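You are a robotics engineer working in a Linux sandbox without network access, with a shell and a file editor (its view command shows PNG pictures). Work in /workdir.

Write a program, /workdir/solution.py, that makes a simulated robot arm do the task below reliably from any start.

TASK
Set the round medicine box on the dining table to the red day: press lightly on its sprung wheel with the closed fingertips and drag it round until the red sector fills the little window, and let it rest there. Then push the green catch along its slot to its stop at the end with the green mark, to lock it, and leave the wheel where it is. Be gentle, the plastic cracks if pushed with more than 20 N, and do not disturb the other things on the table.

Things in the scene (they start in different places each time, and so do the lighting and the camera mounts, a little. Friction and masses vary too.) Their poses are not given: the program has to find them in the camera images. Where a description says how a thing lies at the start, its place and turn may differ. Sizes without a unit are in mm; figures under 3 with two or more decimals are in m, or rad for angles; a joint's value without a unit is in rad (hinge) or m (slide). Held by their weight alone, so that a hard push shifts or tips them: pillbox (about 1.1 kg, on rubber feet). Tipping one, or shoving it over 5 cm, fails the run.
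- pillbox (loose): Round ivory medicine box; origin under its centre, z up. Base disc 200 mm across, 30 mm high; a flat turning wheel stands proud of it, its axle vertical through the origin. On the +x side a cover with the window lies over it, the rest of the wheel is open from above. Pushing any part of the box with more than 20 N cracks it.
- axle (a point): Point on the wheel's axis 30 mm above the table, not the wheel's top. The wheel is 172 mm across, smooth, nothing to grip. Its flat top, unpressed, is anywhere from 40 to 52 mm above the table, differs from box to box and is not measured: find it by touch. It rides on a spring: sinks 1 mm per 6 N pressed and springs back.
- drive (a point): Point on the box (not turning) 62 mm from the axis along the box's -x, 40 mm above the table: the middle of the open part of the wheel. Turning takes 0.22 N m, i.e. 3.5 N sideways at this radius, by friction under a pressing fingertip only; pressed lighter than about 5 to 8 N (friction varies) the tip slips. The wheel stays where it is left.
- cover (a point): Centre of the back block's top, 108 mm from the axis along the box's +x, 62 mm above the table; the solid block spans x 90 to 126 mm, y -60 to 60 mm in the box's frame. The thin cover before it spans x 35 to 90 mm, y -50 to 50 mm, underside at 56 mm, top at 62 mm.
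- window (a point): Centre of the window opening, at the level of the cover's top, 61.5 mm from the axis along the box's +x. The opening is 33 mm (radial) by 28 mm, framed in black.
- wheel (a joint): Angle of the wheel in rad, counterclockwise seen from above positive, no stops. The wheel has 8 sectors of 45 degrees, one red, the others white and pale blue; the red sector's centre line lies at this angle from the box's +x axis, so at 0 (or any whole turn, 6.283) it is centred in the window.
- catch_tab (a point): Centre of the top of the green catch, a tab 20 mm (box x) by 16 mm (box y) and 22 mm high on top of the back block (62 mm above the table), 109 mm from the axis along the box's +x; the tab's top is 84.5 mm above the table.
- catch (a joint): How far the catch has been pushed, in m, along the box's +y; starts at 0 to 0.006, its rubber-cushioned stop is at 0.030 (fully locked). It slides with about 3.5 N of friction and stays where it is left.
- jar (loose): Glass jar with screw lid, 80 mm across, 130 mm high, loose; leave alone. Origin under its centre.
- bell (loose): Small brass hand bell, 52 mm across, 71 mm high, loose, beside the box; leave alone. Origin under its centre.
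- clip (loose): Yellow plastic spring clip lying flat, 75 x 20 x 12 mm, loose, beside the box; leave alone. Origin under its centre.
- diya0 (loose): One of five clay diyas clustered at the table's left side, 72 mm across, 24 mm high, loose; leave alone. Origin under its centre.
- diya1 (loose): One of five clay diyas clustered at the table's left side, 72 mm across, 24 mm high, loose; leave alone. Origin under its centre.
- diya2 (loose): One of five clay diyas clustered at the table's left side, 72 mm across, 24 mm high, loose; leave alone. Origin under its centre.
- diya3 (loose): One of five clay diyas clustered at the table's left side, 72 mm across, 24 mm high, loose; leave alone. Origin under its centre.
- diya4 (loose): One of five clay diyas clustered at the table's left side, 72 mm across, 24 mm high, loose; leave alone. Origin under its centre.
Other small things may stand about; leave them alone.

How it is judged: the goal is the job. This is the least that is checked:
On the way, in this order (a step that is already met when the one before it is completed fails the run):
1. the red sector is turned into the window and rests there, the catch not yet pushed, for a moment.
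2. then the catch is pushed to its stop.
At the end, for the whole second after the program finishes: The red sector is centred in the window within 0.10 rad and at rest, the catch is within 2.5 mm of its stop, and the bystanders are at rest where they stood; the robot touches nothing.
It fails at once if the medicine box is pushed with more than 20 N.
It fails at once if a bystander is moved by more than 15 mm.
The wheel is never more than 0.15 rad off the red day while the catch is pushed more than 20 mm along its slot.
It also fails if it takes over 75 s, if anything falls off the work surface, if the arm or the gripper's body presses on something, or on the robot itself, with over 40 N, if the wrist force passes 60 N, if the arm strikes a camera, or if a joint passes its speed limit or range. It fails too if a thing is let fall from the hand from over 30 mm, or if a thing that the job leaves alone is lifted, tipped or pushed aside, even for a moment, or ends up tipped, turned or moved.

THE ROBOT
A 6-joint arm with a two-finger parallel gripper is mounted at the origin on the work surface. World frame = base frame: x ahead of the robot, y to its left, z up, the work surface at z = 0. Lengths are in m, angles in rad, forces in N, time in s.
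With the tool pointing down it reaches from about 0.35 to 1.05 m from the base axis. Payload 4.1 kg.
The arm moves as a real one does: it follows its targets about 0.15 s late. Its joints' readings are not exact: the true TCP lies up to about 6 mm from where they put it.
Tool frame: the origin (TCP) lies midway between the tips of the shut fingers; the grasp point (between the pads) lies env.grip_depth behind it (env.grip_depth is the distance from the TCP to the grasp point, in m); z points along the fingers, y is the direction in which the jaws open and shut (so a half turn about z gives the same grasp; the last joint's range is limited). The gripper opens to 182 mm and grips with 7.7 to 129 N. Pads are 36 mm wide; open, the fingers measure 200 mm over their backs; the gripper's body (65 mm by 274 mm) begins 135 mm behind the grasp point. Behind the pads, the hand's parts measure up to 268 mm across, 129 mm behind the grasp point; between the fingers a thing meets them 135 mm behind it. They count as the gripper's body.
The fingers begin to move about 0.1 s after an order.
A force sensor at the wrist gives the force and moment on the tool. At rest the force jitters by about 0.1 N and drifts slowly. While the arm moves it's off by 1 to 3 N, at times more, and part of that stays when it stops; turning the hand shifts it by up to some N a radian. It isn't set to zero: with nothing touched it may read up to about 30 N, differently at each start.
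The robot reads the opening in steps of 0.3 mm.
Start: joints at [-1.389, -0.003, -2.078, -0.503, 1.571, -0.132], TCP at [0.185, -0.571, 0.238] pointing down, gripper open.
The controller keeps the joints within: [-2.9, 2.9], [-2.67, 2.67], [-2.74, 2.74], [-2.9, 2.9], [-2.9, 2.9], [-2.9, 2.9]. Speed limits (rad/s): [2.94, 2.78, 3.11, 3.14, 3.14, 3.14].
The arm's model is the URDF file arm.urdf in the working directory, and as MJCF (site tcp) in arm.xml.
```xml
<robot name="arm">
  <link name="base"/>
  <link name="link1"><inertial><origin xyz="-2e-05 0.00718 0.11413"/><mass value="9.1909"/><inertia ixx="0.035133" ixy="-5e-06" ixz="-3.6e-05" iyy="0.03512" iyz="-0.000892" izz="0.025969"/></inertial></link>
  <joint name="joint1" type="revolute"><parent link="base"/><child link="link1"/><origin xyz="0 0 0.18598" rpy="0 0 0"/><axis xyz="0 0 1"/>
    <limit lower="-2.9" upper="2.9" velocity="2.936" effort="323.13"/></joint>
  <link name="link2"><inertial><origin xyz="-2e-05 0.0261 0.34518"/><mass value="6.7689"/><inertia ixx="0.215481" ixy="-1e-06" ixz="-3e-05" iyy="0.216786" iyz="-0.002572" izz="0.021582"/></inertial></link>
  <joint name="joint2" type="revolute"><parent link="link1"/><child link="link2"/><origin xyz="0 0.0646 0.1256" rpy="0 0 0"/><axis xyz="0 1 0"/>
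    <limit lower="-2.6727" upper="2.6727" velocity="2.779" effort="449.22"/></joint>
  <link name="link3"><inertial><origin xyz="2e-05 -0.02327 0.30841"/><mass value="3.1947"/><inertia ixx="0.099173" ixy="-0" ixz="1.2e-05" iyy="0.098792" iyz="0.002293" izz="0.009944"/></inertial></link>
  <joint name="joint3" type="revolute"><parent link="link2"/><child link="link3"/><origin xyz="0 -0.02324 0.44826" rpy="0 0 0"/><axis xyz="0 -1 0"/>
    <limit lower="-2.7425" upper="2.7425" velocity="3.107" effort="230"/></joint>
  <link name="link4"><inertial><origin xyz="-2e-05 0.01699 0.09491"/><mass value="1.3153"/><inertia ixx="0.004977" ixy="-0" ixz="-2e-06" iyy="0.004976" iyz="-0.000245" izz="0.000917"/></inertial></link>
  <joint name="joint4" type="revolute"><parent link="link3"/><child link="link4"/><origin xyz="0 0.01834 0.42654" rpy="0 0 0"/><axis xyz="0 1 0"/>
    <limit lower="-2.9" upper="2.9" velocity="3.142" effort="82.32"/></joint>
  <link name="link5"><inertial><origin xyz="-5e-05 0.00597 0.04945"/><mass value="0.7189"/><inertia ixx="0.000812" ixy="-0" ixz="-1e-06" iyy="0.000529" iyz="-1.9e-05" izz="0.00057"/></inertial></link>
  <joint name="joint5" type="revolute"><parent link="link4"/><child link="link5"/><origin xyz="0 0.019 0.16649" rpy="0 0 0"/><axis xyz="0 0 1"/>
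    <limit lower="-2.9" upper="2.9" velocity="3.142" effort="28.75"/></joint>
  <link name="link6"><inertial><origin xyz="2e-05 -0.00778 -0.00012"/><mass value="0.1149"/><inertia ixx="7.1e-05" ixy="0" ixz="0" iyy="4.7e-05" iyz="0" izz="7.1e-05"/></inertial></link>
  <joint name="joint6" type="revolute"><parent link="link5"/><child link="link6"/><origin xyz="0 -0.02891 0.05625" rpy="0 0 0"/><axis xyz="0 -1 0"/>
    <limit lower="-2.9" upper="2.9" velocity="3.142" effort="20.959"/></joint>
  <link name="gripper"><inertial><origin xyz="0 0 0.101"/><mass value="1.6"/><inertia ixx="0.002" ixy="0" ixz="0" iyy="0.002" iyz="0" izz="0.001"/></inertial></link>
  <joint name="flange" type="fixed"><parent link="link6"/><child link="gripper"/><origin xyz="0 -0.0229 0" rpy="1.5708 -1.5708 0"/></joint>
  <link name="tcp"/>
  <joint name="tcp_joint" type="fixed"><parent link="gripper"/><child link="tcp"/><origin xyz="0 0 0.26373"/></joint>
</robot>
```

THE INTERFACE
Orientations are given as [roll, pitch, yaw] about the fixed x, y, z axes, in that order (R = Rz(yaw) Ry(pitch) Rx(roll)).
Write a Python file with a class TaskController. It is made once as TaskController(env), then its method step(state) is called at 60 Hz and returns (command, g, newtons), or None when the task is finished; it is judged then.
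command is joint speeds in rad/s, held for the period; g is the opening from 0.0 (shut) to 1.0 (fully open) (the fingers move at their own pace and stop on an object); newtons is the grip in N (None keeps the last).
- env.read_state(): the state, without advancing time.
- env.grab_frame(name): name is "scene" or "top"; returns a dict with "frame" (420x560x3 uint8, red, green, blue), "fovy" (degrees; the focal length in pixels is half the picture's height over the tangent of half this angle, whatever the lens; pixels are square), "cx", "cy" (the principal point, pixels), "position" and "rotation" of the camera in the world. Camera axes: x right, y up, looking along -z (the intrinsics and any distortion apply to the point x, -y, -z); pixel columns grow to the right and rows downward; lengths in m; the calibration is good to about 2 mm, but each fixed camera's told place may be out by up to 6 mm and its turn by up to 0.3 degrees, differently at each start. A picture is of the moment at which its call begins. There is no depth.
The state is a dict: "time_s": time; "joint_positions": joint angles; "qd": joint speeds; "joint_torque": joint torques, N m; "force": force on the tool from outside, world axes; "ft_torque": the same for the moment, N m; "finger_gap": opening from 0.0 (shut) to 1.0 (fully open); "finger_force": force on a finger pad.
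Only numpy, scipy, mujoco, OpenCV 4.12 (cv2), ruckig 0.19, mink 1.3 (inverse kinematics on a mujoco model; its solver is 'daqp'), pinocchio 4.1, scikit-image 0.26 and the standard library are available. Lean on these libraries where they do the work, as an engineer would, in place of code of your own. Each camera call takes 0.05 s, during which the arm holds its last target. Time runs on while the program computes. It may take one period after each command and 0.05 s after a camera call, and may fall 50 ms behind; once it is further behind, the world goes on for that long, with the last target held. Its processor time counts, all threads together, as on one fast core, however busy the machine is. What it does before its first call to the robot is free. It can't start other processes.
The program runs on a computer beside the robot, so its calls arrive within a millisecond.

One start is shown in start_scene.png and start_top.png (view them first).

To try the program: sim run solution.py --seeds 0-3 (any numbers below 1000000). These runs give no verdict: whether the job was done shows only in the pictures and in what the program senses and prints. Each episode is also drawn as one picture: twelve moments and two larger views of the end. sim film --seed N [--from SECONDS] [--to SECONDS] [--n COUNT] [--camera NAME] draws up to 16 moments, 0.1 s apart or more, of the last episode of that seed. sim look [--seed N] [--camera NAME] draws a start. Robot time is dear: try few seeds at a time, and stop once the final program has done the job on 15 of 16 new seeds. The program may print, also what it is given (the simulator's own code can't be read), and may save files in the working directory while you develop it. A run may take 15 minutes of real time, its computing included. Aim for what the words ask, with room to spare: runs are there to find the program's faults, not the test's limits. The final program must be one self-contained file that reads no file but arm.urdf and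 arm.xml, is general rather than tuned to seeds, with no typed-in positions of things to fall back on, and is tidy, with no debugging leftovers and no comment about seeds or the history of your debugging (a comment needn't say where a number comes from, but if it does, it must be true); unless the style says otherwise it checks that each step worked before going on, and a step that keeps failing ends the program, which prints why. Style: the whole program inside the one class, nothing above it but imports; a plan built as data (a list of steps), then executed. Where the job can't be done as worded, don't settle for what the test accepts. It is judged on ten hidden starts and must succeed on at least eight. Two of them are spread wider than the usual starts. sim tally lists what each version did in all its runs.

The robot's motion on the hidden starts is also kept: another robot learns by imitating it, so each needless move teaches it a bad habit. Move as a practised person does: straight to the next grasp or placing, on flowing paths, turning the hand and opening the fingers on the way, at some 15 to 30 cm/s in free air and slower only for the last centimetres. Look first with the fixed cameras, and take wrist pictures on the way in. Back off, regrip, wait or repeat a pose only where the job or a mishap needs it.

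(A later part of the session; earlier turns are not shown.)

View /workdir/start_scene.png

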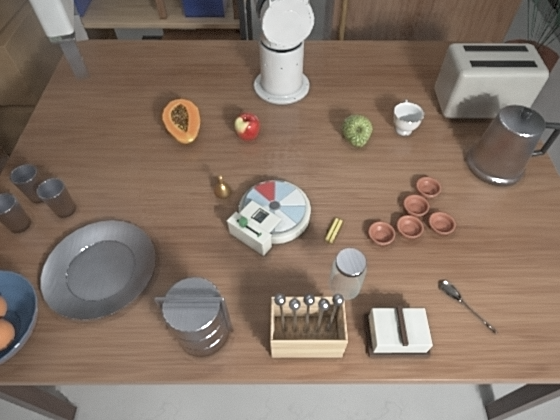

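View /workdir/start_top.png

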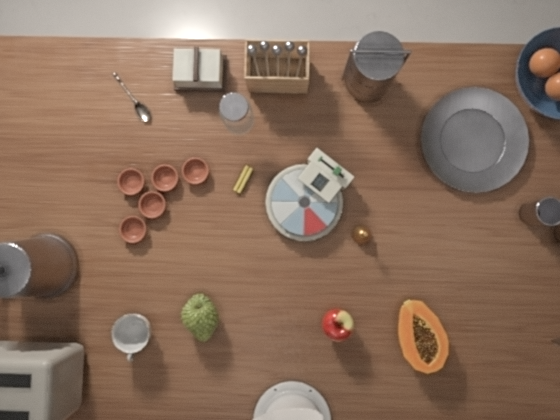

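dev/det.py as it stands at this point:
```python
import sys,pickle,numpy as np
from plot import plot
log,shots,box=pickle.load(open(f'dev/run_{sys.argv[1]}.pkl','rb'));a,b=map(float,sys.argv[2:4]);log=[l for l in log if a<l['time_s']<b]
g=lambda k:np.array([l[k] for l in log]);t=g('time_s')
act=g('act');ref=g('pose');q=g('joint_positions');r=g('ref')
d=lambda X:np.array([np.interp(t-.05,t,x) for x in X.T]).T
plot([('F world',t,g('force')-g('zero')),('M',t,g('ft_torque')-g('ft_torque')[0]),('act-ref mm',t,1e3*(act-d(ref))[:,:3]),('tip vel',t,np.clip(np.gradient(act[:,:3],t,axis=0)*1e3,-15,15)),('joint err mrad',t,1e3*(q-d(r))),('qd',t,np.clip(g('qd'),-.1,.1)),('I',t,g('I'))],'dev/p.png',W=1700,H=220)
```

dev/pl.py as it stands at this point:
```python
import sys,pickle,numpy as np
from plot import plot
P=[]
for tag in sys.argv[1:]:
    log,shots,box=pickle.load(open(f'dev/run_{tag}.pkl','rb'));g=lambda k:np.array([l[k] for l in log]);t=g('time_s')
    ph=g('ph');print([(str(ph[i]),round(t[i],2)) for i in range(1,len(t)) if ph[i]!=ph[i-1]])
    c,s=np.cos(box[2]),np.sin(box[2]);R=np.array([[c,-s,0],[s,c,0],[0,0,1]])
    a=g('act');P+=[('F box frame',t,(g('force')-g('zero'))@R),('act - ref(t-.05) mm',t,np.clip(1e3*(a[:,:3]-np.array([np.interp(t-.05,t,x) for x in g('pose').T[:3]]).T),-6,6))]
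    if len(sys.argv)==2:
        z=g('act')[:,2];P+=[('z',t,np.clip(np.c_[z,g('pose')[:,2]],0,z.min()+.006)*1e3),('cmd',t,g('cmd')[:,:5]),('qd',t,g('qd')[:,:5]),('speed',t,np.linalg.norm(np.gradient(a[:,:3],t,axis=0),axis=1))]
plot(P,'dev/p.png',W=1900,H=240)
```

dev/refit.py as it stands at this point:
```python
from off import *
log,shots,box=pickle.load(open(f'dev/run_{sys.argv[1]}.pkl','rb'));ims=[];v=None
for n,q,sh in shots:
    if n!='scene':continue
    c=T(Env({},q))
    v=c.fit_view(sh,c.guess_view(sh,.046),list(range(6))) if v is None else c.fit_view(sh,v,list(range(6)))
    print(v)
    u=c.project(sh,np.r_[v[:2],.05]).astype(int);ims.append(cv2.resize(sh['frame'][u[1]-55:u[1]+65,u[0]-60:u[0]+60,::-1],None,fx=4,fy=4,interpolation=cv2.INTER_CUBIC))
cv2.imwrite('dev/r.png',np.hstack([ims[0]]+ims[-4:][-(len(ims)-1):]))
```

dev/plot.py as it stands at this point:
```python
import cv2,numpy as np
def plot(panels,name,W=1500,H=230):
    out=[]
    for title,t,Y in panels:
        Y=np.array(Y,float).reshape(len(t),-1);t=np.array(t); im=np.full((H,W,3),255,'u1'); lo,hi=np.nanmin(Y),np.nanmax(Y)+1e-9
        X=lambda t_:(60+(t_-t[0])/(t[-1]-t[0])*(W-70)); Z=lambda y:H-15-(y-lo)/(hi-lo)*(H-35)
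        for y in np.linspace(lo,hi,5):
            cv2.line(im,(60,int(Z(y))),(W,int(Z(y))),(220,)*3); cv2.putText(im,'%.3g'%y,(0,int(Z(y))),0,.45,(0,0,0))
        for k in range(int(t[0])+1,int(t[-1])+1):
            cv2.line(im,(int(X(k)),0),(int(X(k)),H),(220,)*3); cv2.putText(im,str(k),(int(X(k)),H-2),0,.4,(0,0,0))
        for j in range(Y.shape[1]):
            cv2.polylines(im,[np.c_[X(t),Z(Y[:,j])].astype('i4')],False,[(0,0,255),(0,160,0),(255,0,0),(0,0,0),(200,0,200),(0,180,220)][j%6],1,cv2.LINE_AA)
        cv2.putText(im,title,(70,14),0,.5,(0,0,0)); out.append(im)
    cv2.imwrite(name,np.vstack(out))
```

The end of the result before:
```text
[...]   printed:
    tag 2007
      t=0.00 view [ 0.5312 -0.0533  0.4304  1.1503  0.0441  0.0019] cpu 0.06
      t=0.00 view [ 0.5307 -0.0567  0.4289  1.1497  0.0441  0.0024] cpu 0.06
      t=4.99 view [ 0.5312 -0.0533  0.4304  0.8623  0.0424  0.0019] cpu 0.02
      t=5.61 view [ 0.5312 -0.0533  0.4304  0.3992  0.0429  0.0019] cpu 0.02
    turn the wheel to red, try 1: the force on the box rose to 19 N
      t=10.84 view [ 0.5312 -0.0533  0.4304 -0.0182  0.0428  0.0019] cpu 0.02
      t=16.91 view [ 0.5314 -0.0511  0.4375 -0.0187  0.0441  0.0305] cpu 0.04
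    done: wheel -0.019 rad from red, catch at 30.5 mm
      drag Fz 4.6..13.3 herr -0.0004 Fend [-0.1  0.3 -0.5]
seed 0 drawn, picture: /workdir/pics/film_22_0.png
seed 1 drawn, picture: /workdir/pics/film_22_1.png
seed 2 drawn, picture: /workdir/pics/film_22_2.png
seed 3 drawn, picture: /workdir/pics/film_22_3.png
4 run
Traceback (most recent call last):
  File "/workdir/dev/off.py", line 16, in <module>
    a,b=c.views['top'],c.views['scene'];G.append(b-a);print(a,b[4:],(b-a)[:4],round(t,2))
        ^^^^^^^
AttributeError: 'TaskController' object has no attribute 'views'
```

```bash
cd /workdir; python3 dev/det.py 2007 4.2 6.6; cp dev/p.png dev/s.png; python3 dev/pl.py 2282 548 172; python3 dev/refit.py 2007
```

View /workdir/dev/s.png

View /workdir/dev/p.png

View /workdir/dev/r.png

```text
[('reach_wheel', np.float64(0.25)), ('touch_wheel', np.float64(3.62)), ('drag_wheel', np.float64(4.68)), ('reach_catch', np.float64(7.17)), ('push_catch', np.float64(8.97)), ('withdraw', np.float64(11.43))]
[('reach_wheel', np.float64(0.22)), ('touch_wheel', np.float64(3.82)), ('drag_wheel', np.float64(4.74)), ('reach_catch', np.float64(7.89)), ('push_catch', np.float64(9.78)), ('withdraw', np.float64(12.14))]
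[('reach_wheel', np.float64(0.22)), ('touch_wheel', np.float64(3.89)), ('drag_wheel', np.float64(4.89)), ('reach_catch', np.float64(8.46)), ('push_catch', np.float64(10.26)), ('withdraw', np.float64(12.48))]
[ 0.5312 -0.0533  0.4304  1.1503  0.0441  0.0019]
[ 0.5312 -0.0534  0.4306  0.8473  0.044   0.0021]
[ 0.5315 -0.0524  0.4259  0.403   0.0448  0.0022]
[ 0.5322 -0.0523  0.4234 -0.0033  0.0453  0.0028]
[ 0.5315 -0.0512  0.4385  1.5589  0.0448  0.0304]
```

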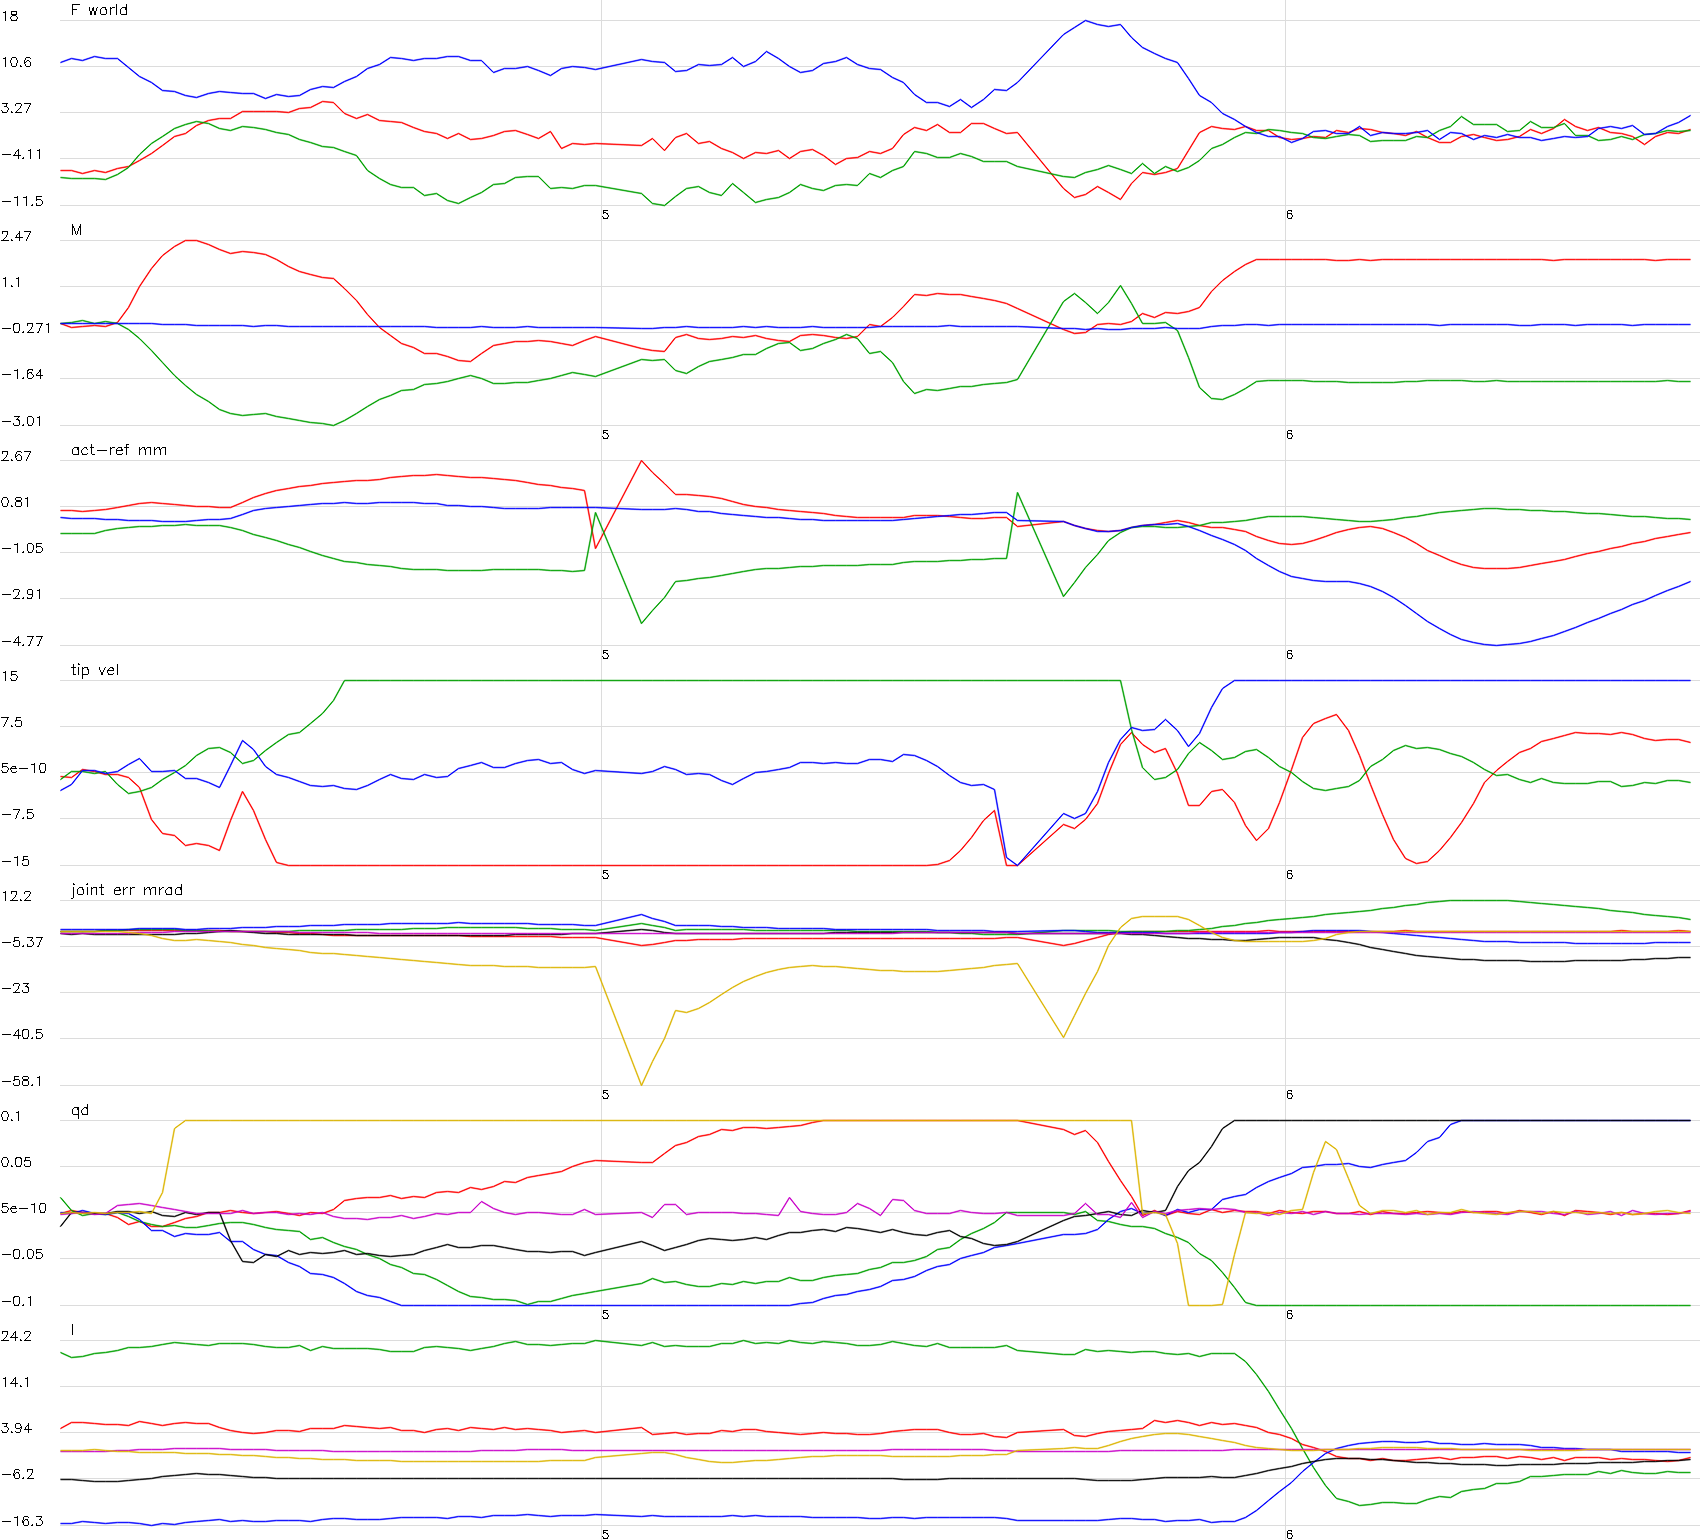

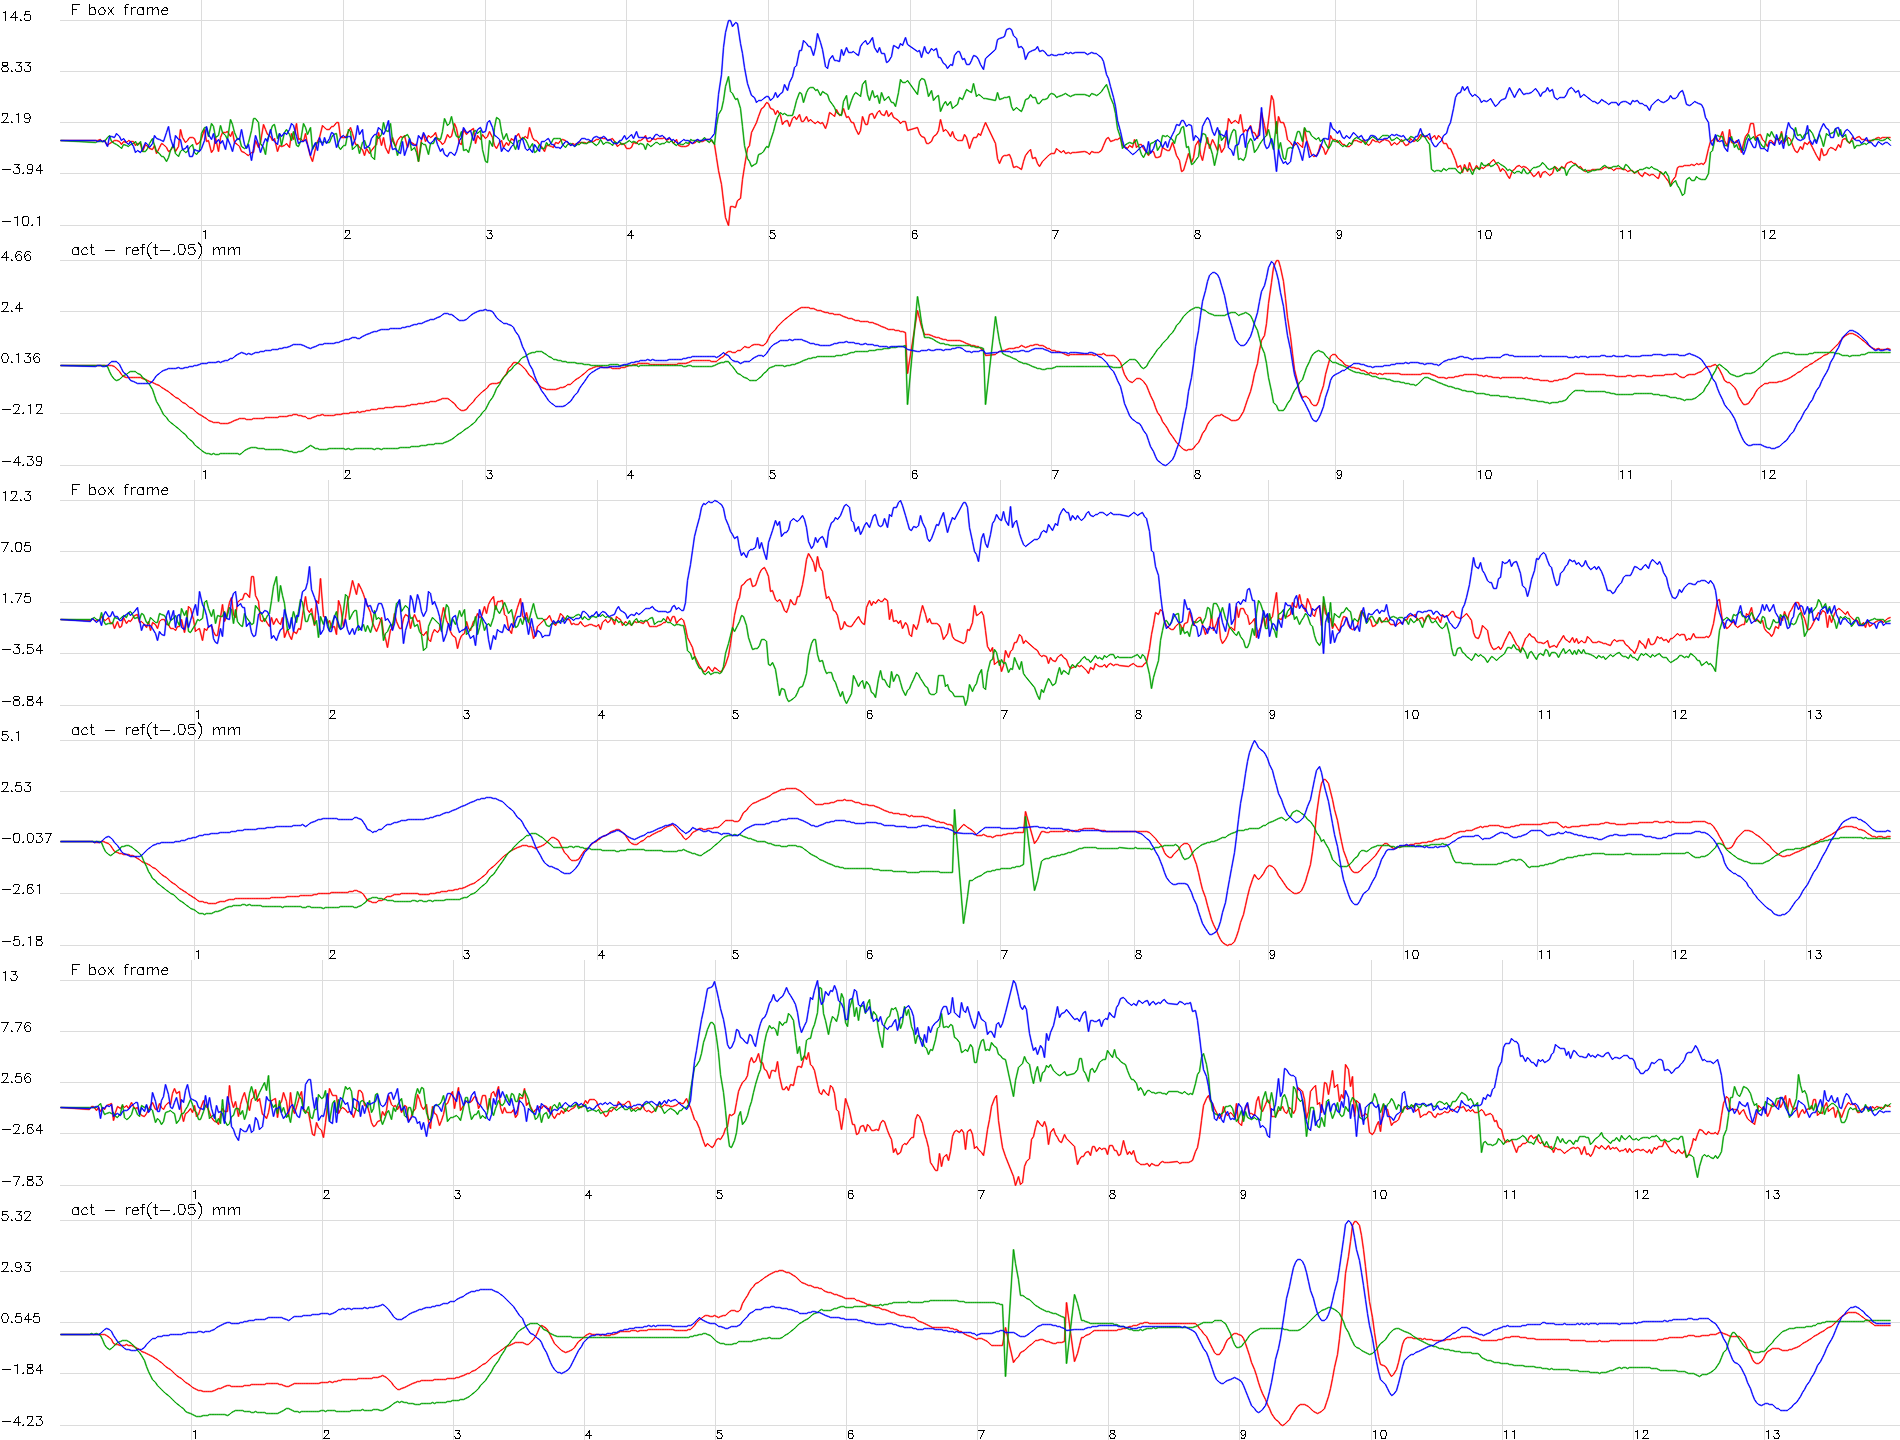

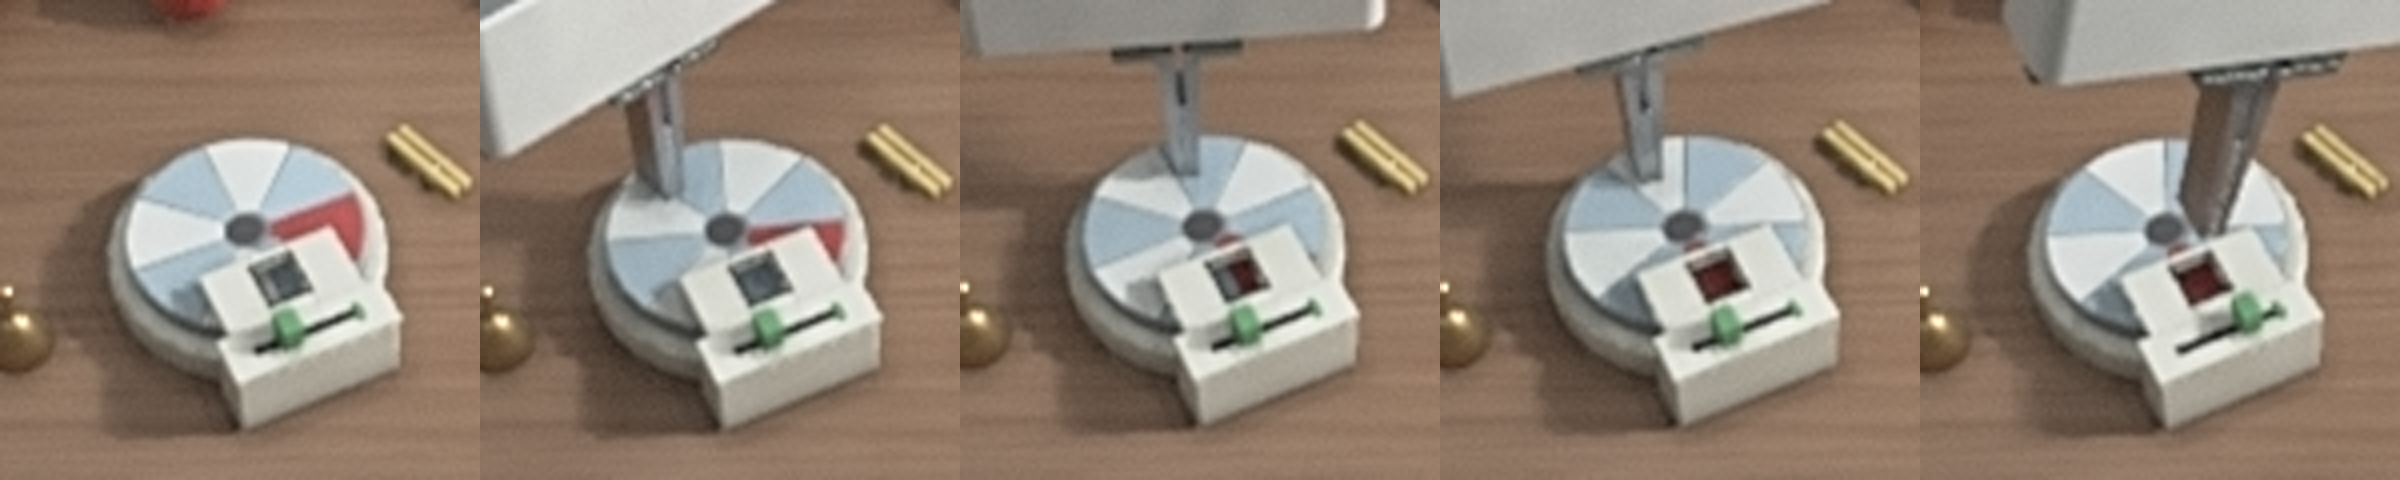

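```bash
cd /workdir; cat > dev/rt.py <<'E'
import sys,pickle,numpy as np
from plot import plot
np.set_printoptions(precision=2,suppress=True)
P=[]
for tag in sys.argv[1:]:
    log,shots,box=pickle.load(open(f'dev/run_{tag}.pkl','rb'));i=[k for k,l in enumerate(log) if l['ph']=='drag_wheel'];j=i[0]
    while j in i:j+=1
    M0=np.mean([l['ft_torque'] for l in log[i[0]-35:i[0]-20]],0)
    log=log[i[0]-20:j+25];g=lambda k:np.array([l[k] for l in log]);t=g('time_s')
    a=g('act');rel=a[:,:2]-box[:2];r=np.linalg.norm(rel,axis=1);u=rel/r[:,None];F=g('force')-g('zero');w=np.gradient(a[:,3],t);sg=np.sign(w.mean())
    tn=np.c_[-u[:,1],u[:,0]]*sg;Fr=(F[:,:2]*u).sum(1);Ft=(F[:,:2]*tn).sum(1)
    k=F[:,2]>3;A=np.c_[a[:,2]*1e3,Fr,Ft,t*0+1,u];c=np.linalg.lstsq(A[k],F[k,2],rcond=None)[0];print(tag,'Fz~ z,Fr,Ft,1,u',c,np.std(F[k,2]-A[k]@c))
    P+=[(tag+' Fr Ft Fz',t,np.c_[Fr,Ft,F[:,2]]),('r-62, w*10, z*5',t,np.c_[r*1e3-62,np.clip(w*sg*10,-2,12),np.clip((a[:,2]-a[:,2].min())*5e3,0,15)])]
plot(P,'dev/p.png',W=1500,H=190)
E
python3 dev/rt.py 1511 2282 548 172 2007
```

View /workdir/dev/p.png

```text
1511 Fz~ z,Fr,Ft,1,u [ -5.91   0.44  -0.   234.83  -0.47   0.22] 0.7377596782818248
2282 Fz~ z,Fr,Ft,1,u [ -6.32   0.54  -0.   308.47  -2.42   1.85] 0.8637940422330209
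548 Fz~ z,Fr,Ft,1,u [ -6.81   0.49   0.   292.53   0.13  -0.25] 0.836882149135702
172 Fz~ z,Fr,Ft,1,u [ -6.47   0.41  -0.01 300.98  -2.3    0.81] 0.9082560622906921
2007 Fz~ z,Fr,Ft,1,u [ -5.88   0.52  -0.08 259.43   3.81   3.29] 0.7087470115796972
```

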